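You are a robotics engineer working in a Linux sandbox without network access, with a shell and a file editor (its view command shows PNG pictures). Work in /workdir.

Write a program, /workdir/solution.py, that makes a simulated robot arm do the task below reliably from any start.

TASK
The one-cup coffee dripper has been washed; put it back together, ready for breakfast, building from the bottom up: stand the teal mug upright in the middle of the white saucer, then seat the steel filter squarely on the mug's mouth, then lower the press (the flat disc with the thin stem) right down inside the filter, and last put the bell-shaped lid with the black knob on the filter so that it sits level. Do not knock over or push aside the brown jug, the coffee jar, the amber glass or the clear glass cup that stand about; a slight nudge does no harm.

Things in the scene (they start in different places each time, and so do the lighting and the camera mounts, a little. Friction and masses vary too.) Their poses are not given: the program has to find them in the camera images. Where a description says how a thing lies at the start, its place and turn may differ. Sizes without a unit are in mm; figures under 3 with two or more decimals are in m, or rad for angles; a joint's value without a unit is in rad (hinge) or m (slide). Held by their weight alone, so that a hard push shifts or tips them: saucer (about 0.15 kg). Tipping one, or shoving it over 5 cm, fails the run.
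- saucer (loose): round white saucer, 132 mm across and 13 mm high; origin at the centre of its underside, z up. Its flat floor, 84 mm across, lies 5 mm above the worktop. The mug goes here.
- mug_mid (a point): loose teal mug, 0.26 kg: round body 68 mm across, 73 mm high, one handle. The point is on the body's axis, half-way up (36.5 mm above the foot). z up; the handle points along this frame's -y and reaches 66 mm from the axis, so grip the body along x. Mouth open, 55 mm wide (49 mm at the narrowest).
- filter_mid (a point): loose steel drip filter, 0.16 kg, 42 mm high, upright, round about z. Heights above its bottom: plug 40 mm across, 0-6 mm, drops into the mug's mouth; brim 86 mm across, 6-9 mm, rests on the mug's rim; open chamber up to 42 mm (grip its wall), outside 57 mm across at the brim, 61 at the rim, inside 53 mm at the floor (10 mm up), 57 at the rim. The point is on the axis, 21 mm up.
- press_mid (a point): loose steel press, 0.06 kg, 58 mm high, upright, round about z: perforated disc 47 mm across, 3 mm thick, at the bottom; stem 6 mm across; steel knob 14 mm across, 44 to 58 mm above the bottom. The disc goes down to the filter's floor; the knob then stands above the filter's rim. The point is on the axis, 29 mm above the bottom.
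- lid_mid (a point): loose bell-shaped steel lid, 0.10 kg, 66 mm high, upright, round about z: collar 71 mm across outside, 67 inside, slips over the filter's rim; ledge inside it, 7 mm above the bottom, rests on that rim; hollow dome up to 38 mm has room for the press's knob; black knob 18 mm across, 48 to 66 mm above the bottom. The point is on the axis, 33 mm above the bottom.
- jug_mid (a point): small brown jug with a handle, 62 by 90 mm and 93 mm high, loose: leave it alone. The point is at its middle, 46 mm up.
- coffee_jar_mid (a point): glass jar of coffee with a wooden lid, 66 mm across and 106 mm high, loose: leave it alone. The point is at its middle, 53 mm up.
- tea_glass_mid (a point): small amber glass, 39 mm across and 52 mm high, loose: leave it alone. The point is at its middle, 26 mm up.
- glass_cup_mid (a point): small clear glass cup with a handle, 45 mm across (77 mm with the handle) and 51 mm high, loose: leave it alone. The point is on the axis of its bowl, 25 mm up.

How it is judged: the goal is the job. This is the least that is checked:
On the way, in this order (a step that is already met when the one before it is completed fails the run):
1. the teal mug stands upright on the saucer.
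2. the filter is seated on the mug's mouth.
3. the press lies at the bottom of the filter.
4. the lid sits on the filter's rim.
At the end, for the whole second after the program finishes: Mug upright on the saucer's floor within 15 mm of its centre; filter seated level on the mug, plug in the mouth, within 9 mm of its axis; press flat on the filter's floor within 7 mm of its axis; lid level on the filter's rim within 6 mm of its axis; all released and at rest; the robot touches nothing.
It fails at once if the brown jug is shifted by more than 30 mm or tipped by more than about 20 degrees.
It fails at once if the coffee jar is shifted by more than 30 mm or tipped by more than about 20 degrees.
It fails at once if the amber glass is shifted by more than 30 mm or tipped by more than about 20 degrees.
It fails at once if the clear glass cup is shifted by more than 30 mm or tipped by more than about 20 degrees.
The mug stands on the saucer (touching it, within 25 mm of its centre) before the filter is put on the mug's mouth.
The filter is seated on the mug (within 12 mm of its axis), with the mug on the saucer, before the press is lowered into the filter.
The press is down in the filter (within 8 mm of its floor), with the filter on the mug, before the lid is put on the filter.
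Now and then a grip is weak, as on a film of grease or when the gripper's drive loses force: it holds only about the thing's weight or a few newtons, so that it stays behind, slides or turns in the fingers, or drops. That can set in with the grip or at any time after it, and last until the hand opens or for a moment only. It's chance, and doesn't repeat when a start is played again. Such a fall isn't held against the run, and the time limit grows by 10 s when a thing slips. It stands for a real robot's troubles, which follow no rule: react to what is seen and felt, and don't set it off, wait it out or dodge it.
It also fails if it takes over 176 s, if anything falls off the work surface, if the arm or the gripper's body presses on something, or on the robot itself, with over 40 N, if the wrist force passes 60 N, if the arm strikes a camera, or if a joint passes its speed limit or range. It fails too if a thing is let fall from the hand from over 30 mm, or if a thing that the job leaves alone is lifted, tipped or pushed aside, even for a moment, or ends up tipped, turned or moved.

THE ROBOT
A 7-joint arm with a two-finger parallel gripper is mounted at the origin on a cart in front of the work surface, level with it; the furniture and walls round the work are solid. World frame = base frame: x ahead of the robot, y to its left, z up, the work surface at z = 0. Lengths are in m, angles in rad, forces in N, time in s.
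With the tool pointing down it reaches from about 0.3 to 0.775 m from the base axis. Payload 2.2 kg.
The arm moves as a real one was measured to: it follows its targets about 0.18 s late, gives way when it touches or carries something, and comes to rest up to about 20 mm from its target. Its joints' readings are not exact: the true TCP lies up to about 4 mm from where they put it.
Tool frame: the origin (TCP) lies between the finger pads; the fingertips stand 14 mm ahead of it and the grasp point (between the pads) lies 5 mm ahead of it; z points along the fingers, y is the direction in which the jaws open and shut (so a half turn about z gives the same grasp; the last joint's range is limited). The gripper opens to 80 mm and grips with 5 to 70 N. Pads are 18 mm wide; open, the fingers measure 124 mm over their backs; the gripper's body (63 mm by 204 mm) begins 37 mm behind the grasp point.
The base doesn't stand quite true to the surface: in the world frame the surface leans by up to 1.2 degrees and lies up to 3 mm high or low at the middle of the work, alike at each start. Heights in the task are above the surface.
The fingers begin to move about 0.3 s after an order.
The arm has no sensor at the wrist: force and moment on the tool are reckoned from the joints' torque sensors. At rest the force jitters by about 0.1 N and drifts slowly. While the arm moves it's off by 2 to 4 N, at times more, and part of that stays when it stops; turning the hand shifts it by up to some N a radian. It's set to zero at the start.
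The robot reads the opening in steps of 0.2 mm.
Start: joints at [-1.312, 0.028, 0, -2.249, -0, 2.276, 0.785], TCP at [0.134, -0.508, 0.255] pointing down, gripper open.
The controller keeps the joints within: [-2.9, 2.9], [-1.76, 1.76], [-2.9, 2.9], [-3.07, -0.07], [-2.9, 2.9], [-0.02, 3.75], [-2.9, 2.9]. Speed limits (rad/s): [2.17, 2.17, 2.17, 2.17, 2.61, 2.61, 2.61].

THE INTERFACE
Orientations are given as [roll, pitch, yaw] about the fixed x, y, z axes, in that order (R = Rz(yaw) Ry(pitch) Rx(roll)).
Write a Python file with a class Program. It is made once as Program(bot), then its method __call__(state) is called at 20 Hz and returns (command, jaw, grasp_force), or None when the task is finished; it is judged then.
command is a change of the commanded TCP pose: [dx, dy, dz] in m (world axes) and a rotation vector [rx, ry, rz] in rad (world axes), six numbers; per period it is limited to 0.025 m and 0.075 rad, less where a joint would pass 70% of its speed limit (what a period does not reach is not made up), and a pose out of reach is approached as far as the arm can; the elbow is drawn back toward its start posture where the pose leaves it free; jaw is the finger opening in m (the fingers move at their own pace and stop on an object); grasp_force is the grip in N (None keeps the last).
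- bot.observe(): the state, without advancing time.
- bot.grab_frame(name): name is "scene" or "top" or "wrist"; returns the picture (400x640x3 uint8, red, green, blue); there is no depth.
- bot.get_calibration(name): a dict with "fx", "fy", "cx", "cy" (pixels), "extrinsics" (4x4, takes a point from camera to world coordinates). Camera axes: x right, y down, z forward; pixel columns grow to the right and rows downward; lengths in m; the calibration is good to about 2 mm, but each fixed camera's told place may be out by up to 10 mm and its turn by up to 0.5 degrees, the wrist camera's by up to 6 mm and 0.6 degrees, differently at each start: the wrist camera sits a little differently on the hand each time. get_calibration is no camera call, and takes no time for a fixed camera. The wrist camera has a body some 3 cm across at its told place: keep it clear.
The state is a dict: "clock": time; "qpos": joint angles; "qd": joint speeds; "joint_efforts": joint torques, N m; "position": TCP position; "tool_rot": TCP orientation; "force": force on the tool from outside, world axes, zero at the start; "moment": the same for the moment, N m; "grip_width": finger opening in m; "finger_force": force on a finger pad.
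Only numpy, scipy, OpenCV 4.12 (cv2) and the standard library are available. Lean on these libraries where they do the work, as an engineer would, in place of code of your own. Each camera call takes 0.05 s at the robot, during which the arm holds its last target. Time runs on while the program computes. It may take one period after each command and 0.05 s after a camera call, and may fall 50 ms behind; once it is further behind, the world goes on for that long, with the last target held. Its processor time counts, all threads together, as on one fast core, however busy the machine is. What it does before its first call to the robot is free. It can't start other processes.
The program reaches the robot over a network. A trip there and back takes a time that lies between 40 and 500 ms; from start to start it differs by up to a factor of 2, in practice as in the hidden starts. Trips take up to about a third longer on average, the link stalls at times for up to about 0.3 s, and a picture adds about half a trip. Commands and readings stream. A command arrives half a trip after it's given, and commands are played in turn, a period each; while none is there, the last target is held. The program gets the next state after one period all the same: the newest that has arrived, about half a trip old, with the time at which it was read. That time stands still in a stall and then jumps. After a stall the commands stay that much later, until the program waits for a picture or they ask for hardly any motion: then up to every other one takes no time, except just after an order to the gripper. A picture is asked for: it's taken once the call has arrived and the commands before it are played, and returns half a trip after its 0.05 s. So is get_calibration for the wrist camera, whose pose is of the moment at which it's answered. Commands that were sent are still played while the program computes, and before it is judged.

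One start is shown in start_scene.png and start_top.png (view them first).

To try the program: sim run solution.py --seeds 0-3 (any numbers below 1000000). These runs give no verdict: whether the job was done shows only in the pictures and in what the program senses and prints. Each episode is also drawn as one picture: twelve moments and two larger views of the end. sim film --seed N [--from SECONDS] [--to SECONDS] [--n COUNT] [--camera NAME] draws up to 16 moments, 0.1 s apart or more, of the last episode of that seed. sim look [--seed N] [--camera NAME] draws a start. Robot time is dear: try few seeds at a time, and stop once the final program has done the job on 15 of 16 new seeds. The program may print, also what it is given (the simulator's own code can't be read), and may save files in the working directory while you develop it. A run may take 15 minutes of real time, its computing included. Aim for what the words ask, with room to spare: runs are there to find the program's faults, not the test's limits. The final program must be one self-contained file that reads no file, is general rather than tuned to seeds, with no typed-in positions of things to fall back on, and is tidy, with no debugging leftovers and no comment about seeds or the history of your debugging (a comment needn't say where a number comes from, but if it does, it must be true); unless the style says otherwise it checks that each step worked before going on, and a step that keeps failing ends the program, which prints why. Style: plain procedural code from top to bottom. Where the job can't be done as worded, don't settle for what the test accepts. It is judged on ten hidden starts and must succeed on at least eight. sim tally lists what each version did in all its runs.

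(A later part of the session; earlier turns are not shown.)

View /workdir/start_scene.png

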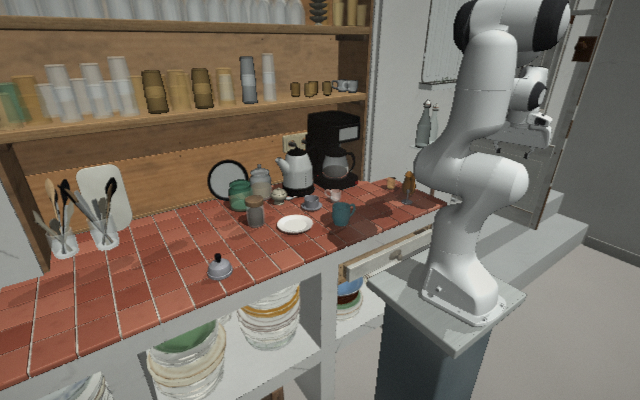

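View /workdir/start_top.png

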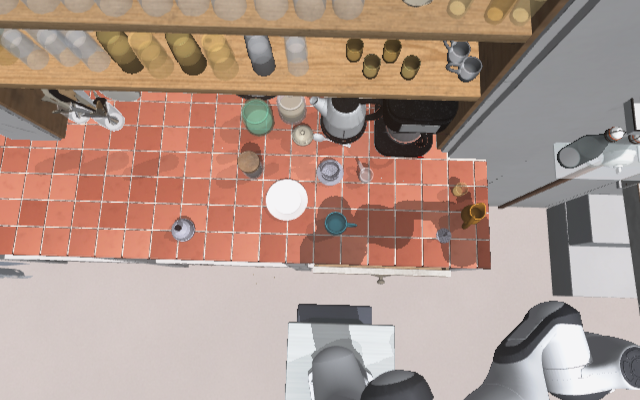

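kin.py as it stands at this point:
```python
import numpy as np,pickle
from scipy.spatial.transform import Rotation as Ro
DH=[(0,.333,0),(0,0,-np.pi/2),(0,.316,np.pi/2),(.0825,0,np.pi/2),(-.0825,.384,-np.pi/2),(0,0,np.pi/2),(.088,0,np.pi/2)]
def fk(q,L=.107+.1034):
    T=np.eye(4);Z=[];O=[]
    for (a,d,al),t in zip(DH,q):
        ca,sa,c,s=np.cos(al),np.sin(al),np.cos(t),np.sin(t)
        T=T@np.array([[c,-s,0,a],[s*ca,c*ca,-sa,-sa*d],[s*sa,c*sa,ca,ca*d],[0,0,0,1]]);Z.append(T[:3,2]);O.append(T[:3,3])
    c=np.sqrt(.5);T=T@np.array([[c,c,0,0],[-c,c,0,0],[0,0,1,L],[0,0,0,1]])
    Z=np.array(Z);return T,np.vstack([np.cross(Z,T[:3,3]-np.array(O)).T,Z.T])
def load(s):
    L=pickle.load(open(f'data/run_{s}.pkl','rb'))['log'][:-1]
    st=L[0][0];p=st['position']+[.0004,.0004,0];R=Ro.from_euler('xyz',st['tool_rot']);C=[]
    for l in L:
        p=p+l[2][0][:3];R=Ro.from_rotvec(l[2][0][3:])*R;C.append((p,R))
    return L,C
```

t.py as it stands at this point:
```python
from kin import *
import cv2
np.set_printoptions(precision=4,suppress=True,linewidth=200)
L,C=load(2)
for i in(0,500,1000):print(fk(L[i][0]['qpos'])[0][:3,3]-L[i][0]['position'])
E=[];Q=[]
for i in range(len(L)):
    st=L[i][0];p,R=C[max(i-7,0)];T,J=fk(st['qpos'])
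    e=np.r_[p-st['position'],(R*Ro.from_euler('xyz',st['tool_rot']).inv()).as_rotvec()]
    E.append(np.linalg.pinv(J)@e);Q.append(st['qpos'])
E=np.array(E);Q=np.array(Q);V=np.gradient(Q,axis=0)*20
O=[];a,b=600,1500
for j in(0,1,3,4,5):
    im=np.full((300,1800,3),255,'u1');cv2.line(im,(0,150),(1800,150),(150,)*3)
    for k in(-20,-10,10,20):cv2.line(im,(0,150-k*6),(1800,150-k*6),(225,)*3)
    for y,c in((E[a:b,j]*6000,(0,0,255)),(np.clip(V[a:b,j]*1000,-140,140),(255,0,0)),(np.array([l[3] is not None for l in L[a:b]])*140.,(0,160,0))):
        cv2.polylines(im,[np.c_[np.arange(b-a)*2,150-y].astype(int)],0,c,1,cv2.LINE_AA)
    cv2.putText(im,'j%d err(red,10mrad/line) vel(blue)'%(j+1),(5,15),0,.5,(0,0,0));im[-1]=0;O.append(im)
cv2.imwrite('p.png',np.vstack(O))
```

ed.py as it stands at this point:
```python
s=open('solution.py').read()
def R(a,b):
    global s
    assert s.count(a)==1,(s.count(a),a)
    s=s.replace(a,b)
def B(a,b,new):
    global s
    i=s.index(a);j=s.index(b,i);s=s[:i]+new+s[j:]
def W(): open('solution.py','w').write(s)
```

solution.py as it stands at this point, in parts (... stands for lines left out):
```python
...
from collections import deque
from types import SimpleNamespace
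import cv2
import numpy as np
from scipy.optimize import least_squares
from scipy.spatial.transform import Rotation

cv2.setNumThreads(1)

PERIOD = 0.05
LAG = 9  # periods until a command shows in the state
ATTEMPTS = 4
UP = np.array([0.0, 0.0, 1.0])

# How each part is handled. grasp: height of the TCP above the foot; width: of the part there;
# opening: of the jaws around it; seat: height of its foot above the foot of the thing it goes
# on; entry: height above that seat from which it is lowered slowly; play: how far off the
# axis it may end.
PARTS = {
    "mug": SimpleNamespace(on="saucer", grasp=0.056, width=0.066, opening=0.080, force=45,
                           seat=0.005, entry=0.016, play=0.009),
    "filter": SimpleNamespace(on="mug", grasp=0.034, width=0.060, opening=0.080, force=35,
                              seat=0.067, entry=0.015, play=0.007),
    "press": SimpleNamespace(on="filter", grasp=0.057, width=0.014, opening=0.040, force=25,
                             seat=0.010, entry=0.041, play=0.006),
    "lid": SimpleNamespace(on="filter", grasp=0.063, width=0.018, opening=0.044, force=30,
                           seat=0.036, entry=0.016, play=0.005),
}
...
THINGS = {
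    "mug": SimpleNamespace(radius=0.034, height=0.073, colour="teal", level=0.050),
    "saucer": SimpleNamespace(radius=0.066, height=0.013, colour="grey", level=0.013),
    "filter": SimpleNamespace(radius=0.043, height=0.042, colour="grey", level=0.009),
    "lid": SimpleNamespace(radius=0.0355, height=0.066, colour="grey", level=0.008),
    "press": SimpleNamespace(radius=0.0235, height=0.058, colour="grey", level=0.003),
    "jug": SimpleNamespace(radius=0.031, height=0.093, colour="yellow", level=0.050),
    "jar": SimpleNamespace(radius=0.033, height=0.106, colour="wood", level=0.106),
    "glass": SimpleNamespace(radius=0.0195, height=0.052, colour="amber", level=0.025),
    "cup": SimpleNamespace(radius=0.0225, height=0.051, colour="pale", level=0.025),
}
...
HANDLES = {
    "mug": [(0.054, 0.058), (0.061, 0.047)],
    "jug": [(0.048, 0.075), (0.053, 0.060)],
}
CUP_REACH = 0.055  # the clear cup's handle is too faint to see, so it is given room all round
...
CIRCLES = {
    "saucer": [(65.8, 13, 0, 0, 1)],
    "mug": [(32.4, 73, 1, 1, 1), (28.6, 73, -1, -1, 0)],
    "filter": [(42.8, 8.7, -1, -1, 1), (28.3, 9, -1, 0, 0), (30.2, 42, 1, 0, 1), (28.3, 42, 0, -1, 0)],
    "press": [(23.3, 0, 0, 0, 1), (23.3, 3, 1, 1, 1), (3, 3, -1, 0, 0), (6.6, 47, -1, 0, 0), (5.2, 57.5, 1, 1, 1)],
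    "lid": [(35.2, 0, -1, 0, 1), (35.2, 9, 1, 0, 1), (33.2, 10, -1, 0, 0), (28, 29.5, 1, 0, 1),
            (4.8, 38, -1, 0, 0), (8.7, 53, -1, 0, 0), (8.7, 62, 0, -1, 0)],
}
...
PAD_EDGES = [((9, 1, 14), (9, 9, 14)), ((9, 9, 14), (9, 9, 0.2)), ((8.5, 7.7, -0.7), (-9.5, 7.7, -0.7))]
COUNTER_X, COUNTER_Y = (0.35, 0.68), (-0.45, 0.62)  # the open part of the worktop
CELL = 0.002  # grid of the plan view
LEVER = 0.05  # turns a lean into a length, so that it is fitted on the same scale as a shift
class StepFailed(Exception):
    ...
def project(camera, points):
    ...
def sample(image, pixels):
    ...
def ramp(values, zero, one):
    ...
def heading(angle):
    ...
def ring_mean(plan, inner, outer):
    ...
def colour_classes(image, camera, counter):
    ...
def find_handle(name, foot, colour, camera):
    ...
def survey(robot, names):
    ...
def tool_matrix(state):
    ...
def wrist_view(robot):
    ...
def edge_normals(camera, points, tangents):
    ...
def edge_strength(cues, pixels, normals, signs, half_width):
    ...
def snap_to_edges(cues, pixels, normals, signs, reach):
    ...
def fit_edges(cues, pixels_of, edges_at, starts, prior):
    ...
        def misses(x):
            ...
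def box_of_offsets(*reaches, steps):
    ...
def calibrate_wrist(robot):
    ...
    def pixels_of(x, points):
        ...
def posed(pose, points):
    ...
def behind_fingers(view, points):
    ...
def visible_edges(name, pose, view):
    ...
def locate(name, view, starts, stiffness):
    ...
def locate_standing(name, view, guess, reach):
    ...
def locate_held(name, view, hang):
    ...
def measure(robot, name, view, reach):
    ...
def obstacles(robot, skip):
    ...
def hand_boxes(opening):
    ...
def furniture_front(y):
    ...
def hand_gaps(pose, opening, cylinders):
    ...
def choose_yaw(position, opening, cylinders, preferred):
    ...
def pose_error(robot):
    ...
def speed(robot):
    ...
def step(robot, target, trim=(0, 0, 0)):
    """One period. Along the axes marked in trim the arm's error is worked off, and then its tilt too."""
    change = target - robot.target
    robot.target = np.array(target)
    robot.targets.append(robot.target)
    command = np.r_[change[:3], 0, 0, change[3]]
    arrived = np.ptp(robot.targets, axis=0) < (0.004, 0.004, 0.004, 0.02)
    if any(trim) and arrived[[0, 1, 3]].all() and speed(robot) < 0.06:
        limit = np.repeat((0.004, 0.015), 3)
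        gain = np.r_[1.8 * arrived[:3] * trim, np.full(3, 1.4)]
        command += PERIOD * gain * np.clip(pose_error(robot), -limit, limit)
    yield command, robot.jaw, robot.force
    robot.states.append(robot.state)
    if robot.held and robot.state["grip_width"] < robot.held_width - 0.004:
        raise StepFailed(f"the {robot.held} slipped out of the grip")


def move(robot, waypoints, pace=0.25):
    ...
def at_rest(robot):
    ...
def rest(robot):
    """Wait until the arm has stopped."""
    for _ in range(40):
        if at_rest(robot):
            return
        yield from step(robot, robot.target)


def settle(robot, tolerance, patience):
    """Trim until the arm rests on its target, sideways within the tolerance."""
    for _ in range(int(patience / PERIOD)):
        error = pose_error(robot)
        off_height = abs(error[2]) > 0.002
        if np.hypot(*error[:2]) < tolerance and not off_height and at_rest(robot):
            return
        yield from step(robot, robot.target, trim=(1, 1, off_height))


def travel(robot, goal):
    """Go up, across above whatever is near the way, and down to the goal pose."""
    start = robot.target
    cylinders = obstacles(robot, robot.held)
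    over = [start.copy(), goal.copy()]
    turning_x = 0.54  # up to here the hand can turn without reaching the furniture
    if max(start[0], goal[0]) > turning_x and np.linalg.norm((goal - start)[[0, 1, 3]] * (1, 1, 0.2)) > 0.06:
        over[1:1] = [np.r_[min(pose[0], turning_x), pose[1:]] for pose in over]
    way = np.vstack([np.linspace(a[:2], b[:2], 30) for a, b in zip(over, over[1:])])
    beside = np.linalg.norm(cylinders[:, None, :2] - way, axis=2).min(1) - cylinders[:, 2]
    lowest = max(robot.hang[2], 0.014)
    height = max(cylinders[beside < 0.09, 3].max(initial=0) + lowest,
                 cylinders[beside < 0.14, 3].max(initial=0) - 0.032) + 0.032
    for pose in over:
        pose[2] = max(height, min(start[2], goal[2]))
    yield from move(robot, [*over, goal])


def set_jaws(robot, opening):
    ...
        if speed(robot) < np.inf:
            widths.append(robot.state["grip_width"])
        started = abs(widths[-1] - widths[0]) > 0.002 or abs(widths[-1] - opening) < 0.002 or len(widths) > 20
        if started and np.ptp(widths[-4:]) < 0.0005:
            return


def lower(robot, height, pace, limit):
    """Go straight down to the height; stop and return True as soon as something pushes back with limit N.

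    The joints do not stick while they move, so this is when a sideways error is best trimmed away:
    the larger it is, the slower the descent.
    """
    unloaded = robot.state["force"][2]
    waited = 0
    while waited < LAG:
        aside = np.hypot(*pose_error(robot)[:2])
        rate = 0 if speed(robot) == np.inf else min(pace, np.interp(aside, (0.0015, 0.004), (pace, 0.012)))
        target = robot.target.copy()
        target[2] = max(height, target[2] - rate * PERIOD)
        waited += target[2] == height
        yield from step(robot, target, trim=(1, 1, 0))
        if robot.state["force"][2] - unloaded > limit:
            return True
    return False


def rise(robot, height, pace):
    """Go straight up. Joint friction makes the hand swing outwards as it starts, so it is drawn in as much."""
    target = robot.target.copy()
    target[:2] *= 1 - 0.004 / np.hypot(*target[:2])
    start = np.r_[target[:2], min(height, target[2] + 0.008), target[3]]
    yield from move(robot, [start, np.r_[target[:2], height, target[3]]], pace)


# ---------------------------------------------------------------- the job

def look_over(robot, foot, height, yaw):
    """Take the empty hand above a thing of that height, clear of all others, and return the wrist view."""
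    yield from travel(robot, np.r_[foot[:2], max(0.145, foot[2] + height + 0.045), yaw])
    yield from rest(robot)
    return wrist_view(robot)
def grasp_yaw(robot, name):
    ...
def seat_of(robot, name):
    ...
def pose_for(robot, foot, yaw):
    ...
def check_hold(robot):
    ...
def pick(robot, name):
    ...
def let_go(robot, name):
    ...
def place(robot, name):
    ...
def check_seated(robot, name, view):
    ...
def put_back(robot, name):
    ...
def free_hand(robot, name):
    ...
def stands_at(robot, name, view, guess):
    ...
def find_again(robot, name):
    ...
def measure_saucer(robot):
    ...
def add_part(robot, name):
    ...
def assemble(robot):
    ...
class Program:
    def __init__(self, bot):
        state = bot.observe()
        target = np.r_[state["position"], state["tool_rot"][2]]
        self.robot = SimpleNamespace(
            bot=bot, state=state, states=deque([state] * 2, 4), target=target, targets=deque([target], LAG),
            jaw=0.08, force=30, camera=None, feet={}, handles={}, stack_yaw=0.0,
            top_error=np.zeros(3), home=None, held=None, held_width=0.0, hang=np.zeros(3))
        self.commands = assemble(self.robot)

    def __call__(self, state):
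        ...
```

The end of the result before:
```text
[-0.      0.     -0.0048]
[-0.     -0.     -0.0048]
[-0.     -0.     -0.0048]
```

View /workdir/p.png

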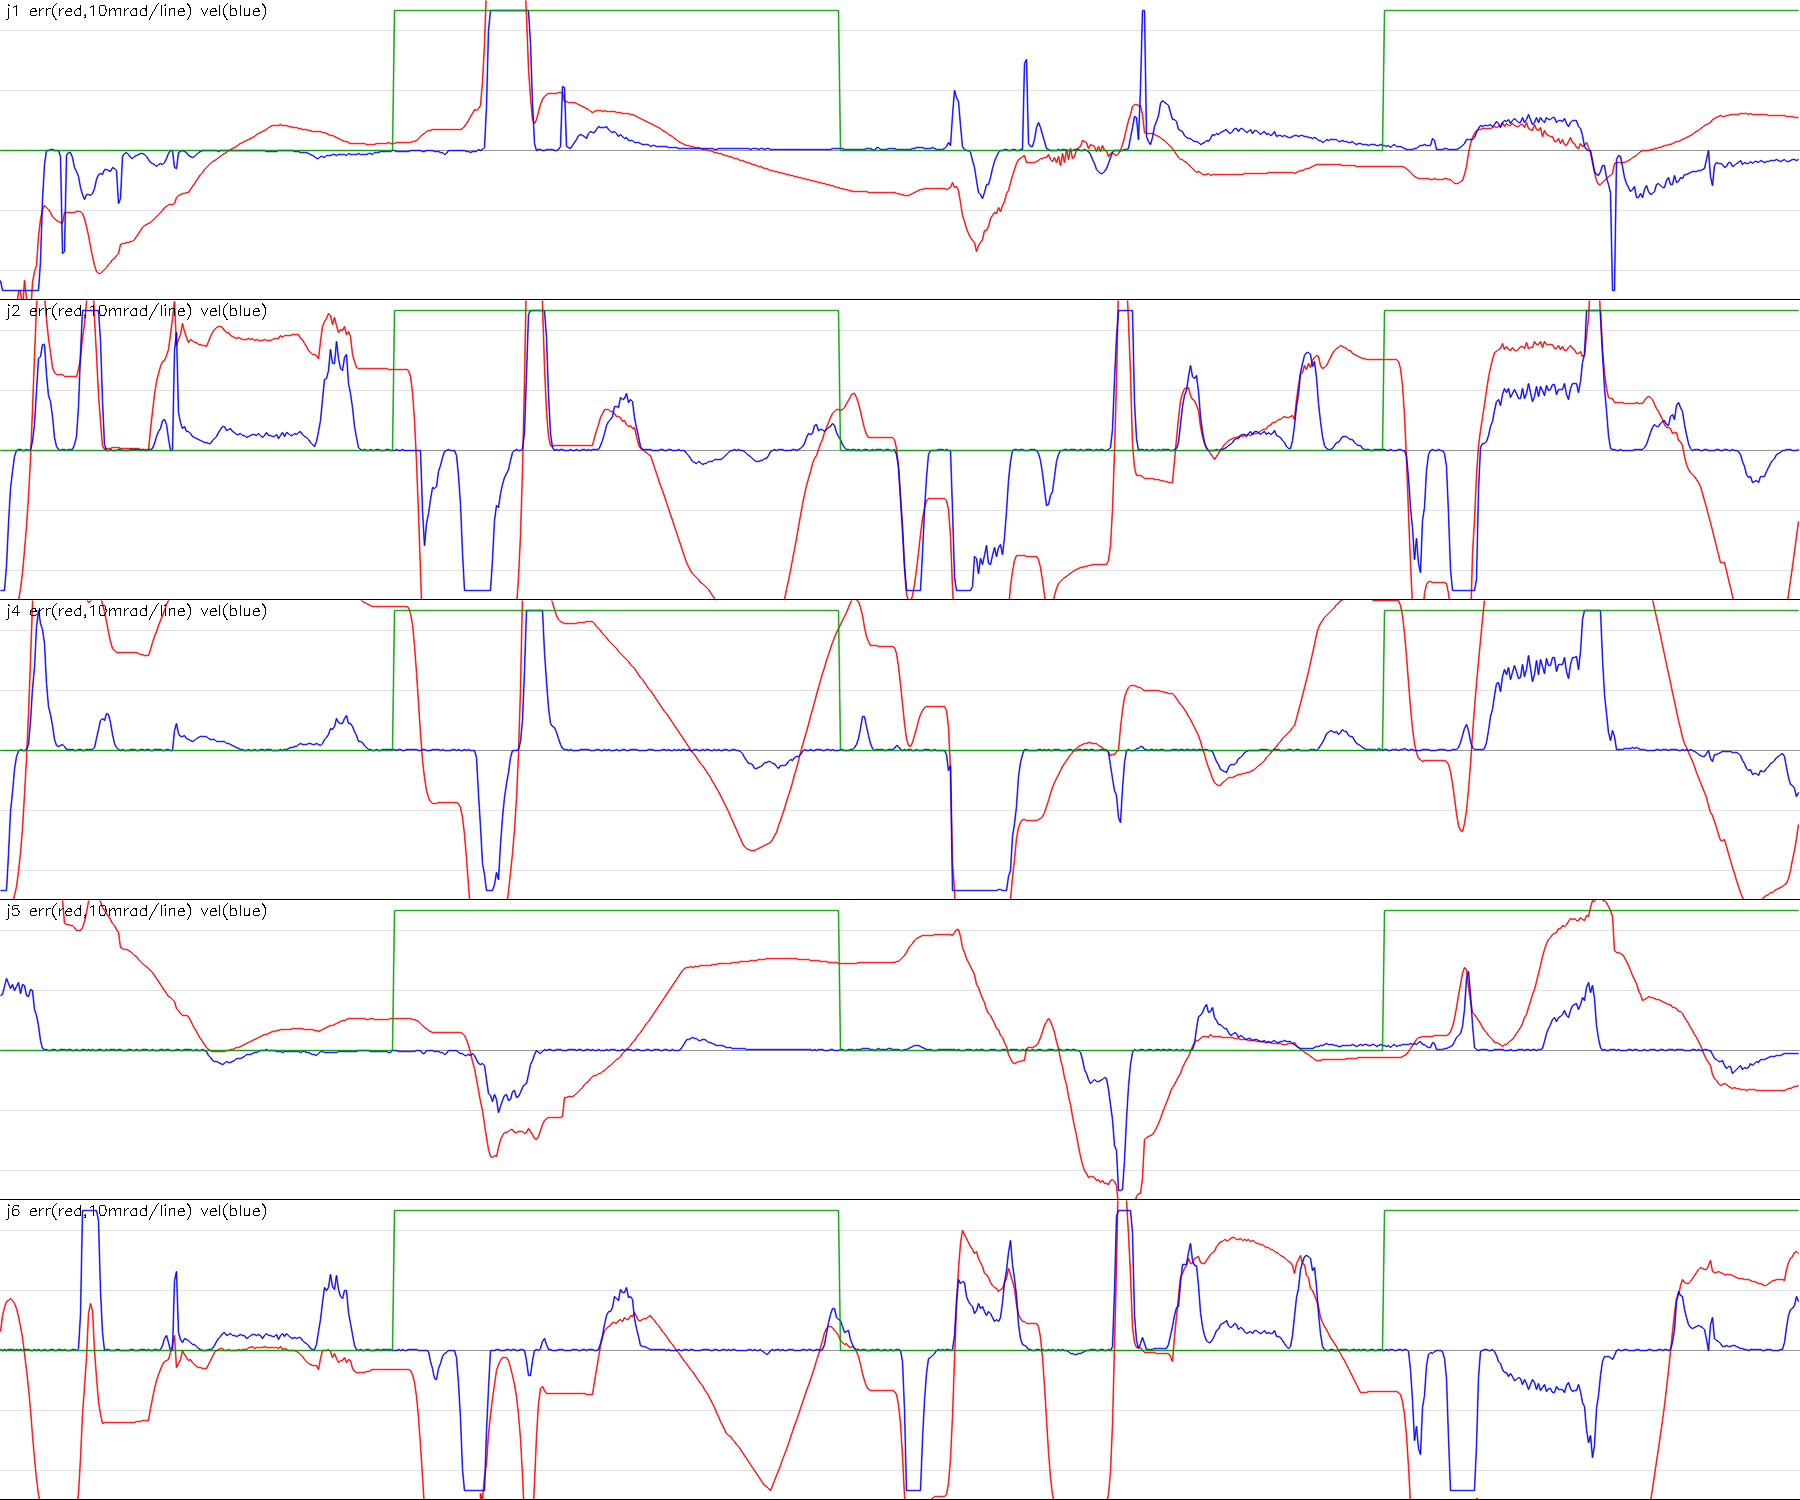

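```bash
cd /workdir; cat > t.py <<'E'
from kin import *
np.set_printoptions(precision=1,suppress=True,linewidth=200)
for seed in (1,2,4,0):
    L,C=load(seed)
    t=np.array([l[0]['clock'] for l in L]);Q=np.array([l[0]['qpos'] for l in L]);E=[]
    for i in range(len(L)):
        st=L[i][0];p,R=C[max(i-4,0)];T,J=fk(st['qpos'],.2056)
        E.append(np.linalg.pinv(J)@np.r_[p-st['position'],(R*Ro.from_euler('xyz',st['tool_rot']).inv()).as_rotvec()])
    E=np.array(E);dt=np.r_[1,1,t[4:]-t[:-4],1,1];V=np.vstack([Q[:2]*0,Q[4:]-Q[:-4],Q[:2]*0])/np.maximum(dt,.01)[:,None]
    ok=np.array([i>12 and abs(t[i]-t[i-12]-.6)<.03 for i in range(len(t))])&(abs(dt-.2)<.03)
    kn=np.arange(0,t[-1]+6,6);S=np.maximum(0,1-abs(t[:,None]-kn)/6)
    H=np.array([[l[3]==n for n in('mug','filter','press','lid')] for l in L],float)
    for j in range(7):
        m=ok&(abs(V[:,j])>.012)&(abs(V[:,j])<.3)
        A=np.c_[np.sign(V[:,j]),V[:,j],H,S][m];reg=np.eye(A.shape[1])*.05
        x=np.linalg.lstsq(np.vstack([A,reg]),np.r_[E[m,j],np.zeros(len(reg))],rcond=None)[0]
        print(seed,'j',j+1,m.sum(),'d %.1f tau %.3f'%(x[0]*1e3,x[1]),'load',x[2:6]*1e3,'res %.1f'%(np.std(A@x-E[m,j])*1e3),x[6:]*1e3)
E
python3 t.py
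```

```text
1 j 1 201 d 12.5 tau 0.093 load [1.6 0.  0.  0. ] res 5.9 [  9.3 -16.3 -15.1 -26.6  17.3   8.1   7.7 -31.3   8.7 -30.6   0.    0.    0.    0.    0.    0.    0.    0.    0. ]
1 j 2 777 d 12.8 tau 0.224 load [-8.3  0.   0.  -0. ] res 13.9 [-30.3  -3.1   5.8  -6.2 -10.7  -3.1 -17.4   3.1  -7.8  -4.6 -19.1  -0.9 -12.3  -2.1 -16.9  -0.5 -10.6  -8.7   1. ]
1 j 3 288 d 8.5 tau 0.139 load [25.7 -0.   0.   0. ] res 5.0 [ 16.1  10.4  16.7  -9.6 -41.8 -25.2  -6.3  23.5 -44.2   0.    0.    0.    0.    1.   16.   -8.3 -35.8   0.    0. ]
1 j 4 460 d 14.8 tau 0.290 load [ 6.1 -0.  -0.   0. ] res 8.7 [ 10.5  -0.8  23.   -9.5   6.    0.   16.5  12.7 -10.5   0.5  17.7  12.4 -22.7  -1.1  18.9  13.  -16.3  -1.6  18.7]
1 j 5 206 d 18.5 tau 0.202 load [ 1. -0.  0.  0.] res 2.1 [ 20.9 -17.7 -11.7  -1.9  19.  -39.3   6.9  59.6   2.8 -12.1   0.    0.    0.    0.    0.    0.    0.    0.    0. ]
1 j 6 697 d 19.2 tau 0.106 load [ 5.3 -0.  -0.  -0. ] res 9.5 [ -7.1 -18.6 -33.7   4.  -22.5 -19.7  -4.4 -20.  -16.3 -25.1  -5.2 -16.3 -22.2 -23.8  -4.3 -17.3 -22.8 -27.6   3. ]
1 j 7 188 d 16.8 tau 0.168 load [-46.1   0.   -0.   -0. ] res 6.0 [-37.1  26.3 -20.2  19.   48.   48.7   6.6 -19.7  64.4   9.5   4.6 -10.8   0.    0.    0.    0.    0.    0.    0. ]
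2 j 1 526 d 8.1 tau 0.093 load [ 42.2 229.7  -4.7 -50. ] res 6.9 [  16.4  -28.8   20.5   -4.2  -65.2  -52.2   -2.7    2.8 -268.8  -99.2    1.8  -15.3    1.4   18.7   31.    -8.2   -8.    58.3   39.3   -0. ]
2 j 2 849 d 19.3 tau 0.193 load [ -4.9 -15.7 -19.1  20.1] res 14.6 [-37.1  -2.3  -8.2  -2.5  -7.7 -17.1  -7.5   0.4   7.6   2.3  -4.5 -19.4  25.8  -1.8  18.5 -22.  -12.  -33.5 -52.2  63.8]
2 j 3 672 d 5.5 tau 0.156 load [-14.  -56.9  13.1  30. ] res 4.4 [-13.7  28.9 -18.9   5.1  34.3  14.3   6.6  26.3  57.  107.   -1.6  14.7  -5.8 -25.2 -26.1   7.8  17.5 -35.9 -29.1  -0. ]
2 j 4 527 d 18.2 tau 0.265 load [  5.5   9.4  22.6 -11.9] res 13.8 [ 22.7  -1.8   8.9  -4.4  15.3   0.    6.6   5.3  -9.5  -2.9  10.8  18.9 -12.  -20.5  -8.8  13.9 -67.8  39.2  16.8  -0. ]
2 j 5 410 d 21.7 tau 0.163 load [  5.2 -34.9  -0.6  36.3] res 3.7 [ 16.  -13.3  21.5  -0.1 -22.    7.8   5.9  39.1  44.5   0.   12.2 -25.7 -12.3  17.7  16.5   1.6 -37.8 -26.2  -0.   -0. ]
2 j 6 710 d 18.8 tau 0.126 load [13.3  6.3  1.4  2.5] res 10.8 [ -9.1 -16.7 -29.5  -3.1 -36.1 -22.  -30.3 -14.6  -8.  -25.8   0.   -0.9 -24.2  -8.2 -16.7 -16.7   7.1 -11.4  -5.  -27.1]
2 j 7 280 d 25.9 tau 0.136 load [ 18.7 244.3  60.1   0.3] res 8.3 [ -17.7   13.2  -12.5   -9.3    1.5 -122.2   67.7  -35.5 -297.6 -165.8   27.2   12.2  -70.5  -74.5  103.4  -73.2  -95.1   25.5   -6.2   -8. ]
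4 j 1 399 d 29.9 tau 0.097 load [-39.8  10.2  29.2  12.2] res 7.9 [-10.4 -32.6 108.5  18.4  -7.7  17.4  35.6 -24.6 -61.7  39.5 -31.  -55.5 -26.3 -12.9  -5.4  17.6   0. ]
4 j 2 607 d 18.2 tau 0.202 load [-17.1 -17.8  12.2   9.7] res 15.1 [-44.7   8.3 -11.4  11.9   0.8  -8.3  -1.5  12.1  -0.1  -8.2  -9.8 -28.3  -2.9 -14.3  -7.5 -34.2  22.8]
4 j 3 535 d 4.0 tau 0.164 load [  2.4 -18.4 -16.7   4.4] res 5.1 [-18.3  31.   26.4   0.5  26.4   4.5  -4.6  29.6  38.9  12.4   2.2  20.6  -3.6  -1.5  15.9 -11.5   0. ]
4 j 4 446 d 19.5 tau 0.260 load [  14.4 -100.6  -63.1  -20.1] res 11.5 [ 29.5   1.1   3.2 -16.8  -9.    5.    2.1 104.8  84.7  -7.1  42.4 101.   -7.9  18.9   6.9  78.  -50.1]
4 j 5 264 d 15.0 tau 0.276 load [-30.2 -32.2  -0.7   8.6] res 7.1 [-23.  -11.7  19.   31.6  18.4   7.7  22.4  30.7  30.8  -1.7  -9.7   9.1   0.    0.   -4.7  13.3   0. ]
4 j 6 574 d 19.7 tau 0.105 load [ -6.9 -14.1   6.2  -6.8] res 12.3 [ -0.9 -16.2 -16.1   1.4 -11.4 -10.5  -6.2   8.9   4.5 -27.2 -12.8 -18.8 -13.8 -13.1  12.3  -5.2 -22.9]
4 j 7 234 d 36.6 tau 0.142 load [180.2 272.4  74.9  -0.9] res 13.4 [ -58.    45.1  -20.6 -195.8 -161.8    9.9  -26.2 -284.9 -255.5   37.7  -96.5  -80.9  -53.9   56.9    0.2   -1.1    0. ]
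0 j 1 331 d 12.4 tau 0.173 load [ 0. -0.  0.  0.] res 16.4 [-11.7 -32.  -21.1   6.8 -16.7  12.  -19.6  -2. ]
0 j 2 161 d 0.1 tau 0.324 load [-0. -0.  0. -0.] res 35.6 [-41.4   2.    2.7  -6.7  26.  -13.1  16.3  43.5]
0 j 3 371 d -1.3 tau 0.225 load [ 0. -0. -0. -0.] res 9.0 [ -2.8  20.7   9.6  -3.5   2.2   8.2 -18.3  12.7]
0 j 4 137 d 6.3 tau 0.300 load [-0.  0.  0. -0.] res 27.4 [ 6.7  0.7 28.6  3.  48.2 50.9  2.4 32.2]
0 j 5 208 d 22.2 tau 0.132 load [-0. -0.  0. -0.] res 6.5 [  9.4 -14.8 -15.7   5.6  -1.3  -7.1  15.7 -24.1]
0 j 6 322 d 13.3 tau 0.280 load [-0. -0. -0. -0.] res 23.4 [-23.2   2.7  -6.1   5.3 -19.9  22.2 -20.7  31.5]
0 j 7 127 d 18.7 tau 0.240 load [-0.  0. -0.  0.] res 21.9 [-24.3  18.2 -14.2   8.7 -43.8  60.5 -39.7  15.5]
```

```bash
cd /workdir; python3 - <<'E'
from ed import *
R('''LAG = 9  # periods until a command shows in the state
''','''LAG = 7  # periods until a command shows in the state
SLACK = np.array([0.011, 0.012, 0.012])  # most of the target travel that friction swallows in joints 2, 4 and 6
''')
R("deque([target], LAG)","deque([target], LAG + 2)")
R("top_error=np.zeros(3), home=None, held","slack=np.zeros(3), top_error=np.zeros(3), home=None, held")
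R('def step(','''def take_up_slack(robot, command):
    """Extra command that carries shoulder, elbow and wrist quickly through their friction when they reverse."""
    q, tcp = robot.state["qpos"], robot.state["position"]
    outward = heading(np.arctan2(tcp[1], tcp[0]))
    axis = np.cross(UP, outward)
    shoulder = 0.333 * UP
    elbow = shoulder + Rotation.from_rotvec(q[1] * axis).apply(0.0825 * outward + 0.316 * UP)
    wrist = elbow + Rotation.from_rotvec((q[1] - q[3]) * axis).apply(-0.0825 * outward + 0.384 * UP)
    jacobian = np.transpose([np.r_[np.cross(turn, tcp - joint), turn]
                             for joint, turn in ((shoulder, axis), (elbow, -axis), (wrist, -axis))])
    before = robot.slack
    robot.slack = np.clip(before + KS * np.linalg.pinv(jacobian) @ command, -SLACK, SLACK)
    return jacobian @ (robot.slack - before)


KS, GP, GR = 3, 1.8, 1.4


def step(''')
B('def step(','    robot.states.append','''def step(robot, target, trim=False):
    """One period. With trim, the arm's sideways error and its tilt are worked off as well."""
    change = target - robot.target
    robot.target = np.array(target)
    robot.targets.append(robot.target)
    command = np.r_[change[:3], 0, 0, change[3]]
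    arrived = (np.ptp(robot.targets, axis=0)[[0, 1, 3]] < (0.004, 0.004, 0.02)).all()
    if trim and arrived and speed(robot) < 0.06:
        limit = np.repeat((0.004, 0.015), 3)
        command += PERIOD * np.array([GP, GP, 0, GR, GR, GR]) * np.clip(pose_error(robot), -limit, limit)
    yield command + take_up_slack(robot, command), robot.jaw, robot.force
''')
B('def settle','def travel','''def line_up(robot, tolerance, patience):
    """Trim until the arm is on its target sideways, within the tolerance."""
    for _ in range(int(patience / PERIOD)):
        if np.hypot(*pose_error(robot)[:2]) < tolerance and speed(robot) < np.inf:
            return
        yield from step(robot, robot.target, trim=True)


''')
B('def lower','# ---------------------------------------------------------------- the job','''def lower(robot, height, pace, limit):
    """Go straight down to a measured height; stop and return True if something pushes back with limit N.

    The joints do not stick while they move, so this is when a sideways error is best trimmed away:
    the larger it is, the slower the descent. It also slows down towards the end.
    """
    unloaded = robot.state["force"][2]
    while robot.target[2] > height - 0.025:
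        under_way = robot.targets[-LAG][2] - robot.target[2]
        left = robot.state["position"][2] - under_way - height
        if left < 0:
            return False
        aside = np.hypot(*pose_error(robot)[:2])
        rate = min(pace, 0.010 + 2.5 * left, np.interp(aside, (0.001, 0.003), (pace, 0.010)))
        yield from step(robot, robot.target - (0, 0, rate * PERIOD * (speed(robot) < np.inf), 0), trim=True)
        if robot.state["force"][2] - unloaded > limit:
            break
    return True


def rise(robot, height, pace):
    yield from move(robot, [np.r_[robot.target[:2], height, robot.target[3]]], pace)


''')
W()
E
cat > simarm.py <<'E'
from kin import *
import solution as S,sys
from types import SimpleNamespace
from collections import deque
np.set_printoptions(precision=1,suppress=True,linewidth=200)
Q0=np.array([0,.028,0,-2.249,0,2.276,.785])
def ik(q,p,R):
    for _ in range(30):
        T,J=fk(q,.2056);e=np.r_[p-T[:3,3],(R*Ro.from_matrix(T[:3,:3]).inv()).as_rotvec()]
        q=q+np.linalg.pinv(J)@e*.7
    return q
def trial(seed):
    g=np.random.default_rng(seed);d=np.array([8,15,6,18,18,18,18])*1e-3*g.uniform(.75,1.25,7);tau=np.array([.1,.2,.15,.27,.18,.11,.15])
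    bias=g.normal(0,.004,7);dl=g.integers(3,5)
    p0=np.r_[g.uniform(.4,.6),g.uniform(-.4,.45),.2];p1=np.r_[g.uniform(.4,.62),g.uniform(-.4,.45),g.choice([.1,.15,.21])]
    qc=ik(Q0+[np.arctan2(p0[1],p0[0]),0,0,0,0,0,0],p0,Ro.from_euler('xyz',[np.pi,0,0]));q=qc.copy();pipe=deque([qc]*dl)
    def st(t):
        T=fk(q,.2056)[0];return dict(clock=t,qpos=q.copy(),position=T[:3,3],tool_rot=Ro.from_matrix(T[:3,:3]).as_euler('xyz'),force=np.zeros(3),grip_width=.02)
    r=S.Program(SimpleNamespace(observe=lambda:st(0))).robot;r.hang=np.array([0,0,.06]);out=[]
    def prog():
        yield from S.move(r,[np.r_[p0[:2],p1[2]+.03,0],np.r_[p1[:2],p1[2]+.03,.3],np.r_[p1,.3]]);yield from S.rest(r)
        t0=r.state['clock']
        yield from S.move(r,[np.r_[p1+[.001,.001,0],.3]])
        yield from S.lower(r,p1[2]-.025,.025,9);yield from S.line_up(r,.0012,3);out.append(np.hypot(*S.pose_error(r)[:2]));m=0
        for c in S.lower(r,p1[2]-.055,PACE,9): m=max(m,np.hypot(*S.pose_error(r)[:2]));yield c
        yield from S.rest(r)
        out.extend([m,np.hypot(*S.pose_error(r)[:2]),abs(r.state['position'][2]-p1[2]+.055),np.linalg.norm(S.pose_error(r)[3:5])*.0573,(r.state['clock']-t0)/1000]);m=0
        for c in S.rise(r,r.target[2]+.04,.1): m=max(m,np.hypot(*S.pose_error(r)[:2]));yield c
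        for c in S.rest(r): m=max(m,np.hypot(*S.pose_error(r)[:2]));yield c
        out.append(m)
    t=0
    for c,_,_ in prog():
        T,J=fk(qc,.2056);Ji=np.linalg.pinv(J);qc=qc+Ji@c+(np.eye(7)-Ji@J)@(Q0-qc)*[0,0,1,0,0,0,0]*.02
        pipe.append(qc);e=pipe.popleft()+bias-q
        q=q+np.sign(e)*np.maximum(abs(e)-d,0)*(1-np.exp(-.05/tau));t+=.05;r.state=st(t)
    return np.array(out)*1000
def job(a):
    global PACE
    S.KS,S.GP,S.GR,PACE=a;o=np.array([trial(s) for s in range(24)]);return a,o.mean(0),o.max(0)
from multiprocessing import Pool
print('gate, max in descent, final, z, tilt deg, time, rise swing')
for r in Pool(4).map(job,eval(sys.argv[1])):print(*r)
E
OMP_NUM_THREADS=1 python3 simarm.py "[(k,gp,gr,.03) for k in (0,1.5,3,6) for gp,gr in((1.8,1.4),(1.2,.8),(1.8,.5))]"
```

```text
gate, max in descent, final, z, tilt deg, time, rise swing
(0, 1.8, 1.4, 0.03) [115.1 118.5 116.6   1.    0.5   9.8 121.9] [354.5 375.1 394.5   5.3   2.3  11.5 408. ]
(0, 1.2, 0.8, 0.03) [126.6 132.7 134.8   0.6   1.   10.3 140.9] [372.3 393.5 415.2   1.8   6.1  11.5 428.7]
(0, 1.8, 0.5, 0.03) [119.1 123.3 123.4   1.2   1.8  10.2 127.8] [369.5 397.9 423.    4.7   8.1  11.9 432.7]
(1.5, 1.8, 1.4, 0.03) [116.8 120.9 119.9   0.8   0.5   9.6 125.4] [366.1 388.8 408.6   2.7   2.9  11.7 421.8]
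(1.5, 1.2, 0.8, 0.03) [128.  135.2 136.9   0.6   1.    9.9 143.1] [382.4 409.  431.2   1.7   7.   11.8 444. ]
(1.5, 1.8, 0.5, 0.03) [121.1 125.6 126.6   1.    1.8   9.8 131.2] [384.1 414.4 439.4   4.2   8.7  12.  446.4]
(3, 1.8, 1.4, 0.03) [116.8 120.6 119.7   0.7   0.5   9.7 125. ] [365.  387.7 407.5   2.2   2.9  11.7 420.5]
(3, 1.2, 0.8, 0.03) [127.8 135.  136.6   0.6   1.    9.9 142.4] [383.3 408.1 430.1   1.7   6.9  11.8 442.8]
(3, 1.8, 0.5, 0.03) [120.9 125.4 126.4   0.8   1.8   9.8 130.7] [382.8 412.8 437.8   2.3   8.6  11.9 444.7]
(6, 1.8, 1.4, 0.03) [116.7 120.3 119.6   0.8   0.5   9.7 124.8] [363.9 386.5 406.2   2.5   2.8  11.7 419.2]
(6, 1.2, 0.8, 0.03) [127.7 134.8 136.5   0.6   1.    9.9 142.2] [384.4 407.4 429.1   2.1   6.8  11.8 441.7]
(6, 1.8, 0.5, 0.03) [120.7 125.2 126.2   0.9   1.8   9.8 130.4] [381.6 411.5 436.4   2.5   8.6  11.9 443.2]
```

```bash
cd /workdir; python3 - <<'E'
from kin import *
q=np.array([.3,.2,.1,-2,.1,2.2,.7]);T,J=fk(q)
print(np.round(J[:3]-np.array([(fk(q+1e-6*e)[0][:3,3]-T[:3,3])/1e-6 for e in np.eye(7)]).T,3))
E
grep -n "def step" -A22 solution.py
```

```text
[[ 0.  0.  0.  0. -0.  0. -0.]
 [ 0.  0.  0.  0. -0.  0. -0.]
 [ 0. -0. -0. -0. -0. -0. -0.]]
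426:def step(robot, target, trim=False):
427-    """One period. With trim, the arm's sideways error and its tilt are worked off as well."""
428-    change = target - robot.target
429-    robot.target = np.array(target)
430-    robot.targets.append(robot.target)
431-    command = np.r_[change[:3], 0, 0, change[3]]
432-    arrived = (np.ptp(robot.targets, axis=0)[[0, 1, 3]] < (0.004, 0.004, 0.02)).all()
433-    if trim and arrived and speed(robot) < 0.06:
434-        limit = np.repeat((0.004, 0.015), 3)
435-        command += PERIOD * np.array([GP, GP, 0, GR, GR, GR]) * np.clip(pose_error(robot), -limit, limit)
436-    yield command + take_up_slack(robot, command), robot.jaw, robot.force
437-    robot.states.append(robot.state)
438-    if robot.held and robot.state["grip_width"] < robot.held_width - 0.004:
439-        raise StepFailed(f"the {robot.held} slipped out of the grip")
440-
441-
442-def move(robot, waypoints, pace=0.25):
443-    """Run through the waypoints at the given speed, with the corners rounded."""
444-    poses = np.vstack([robot.target, *waypoints])
445-    legs = np.diff(poses, axis=0)
446-    times = np.r_[0, np.cumsum(np.maximum(np.linalg.norm(legs[:, :3], axis=1) / pace, np.abs(legs[:, 3]) / 1.2) + 1e-6)]
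447-    window = np.hanning(11)[1:-1]
448-    ticks = np.arange(-len(window) + 2, times[-1] / PERIOD + len(window)) * PERIOD
```

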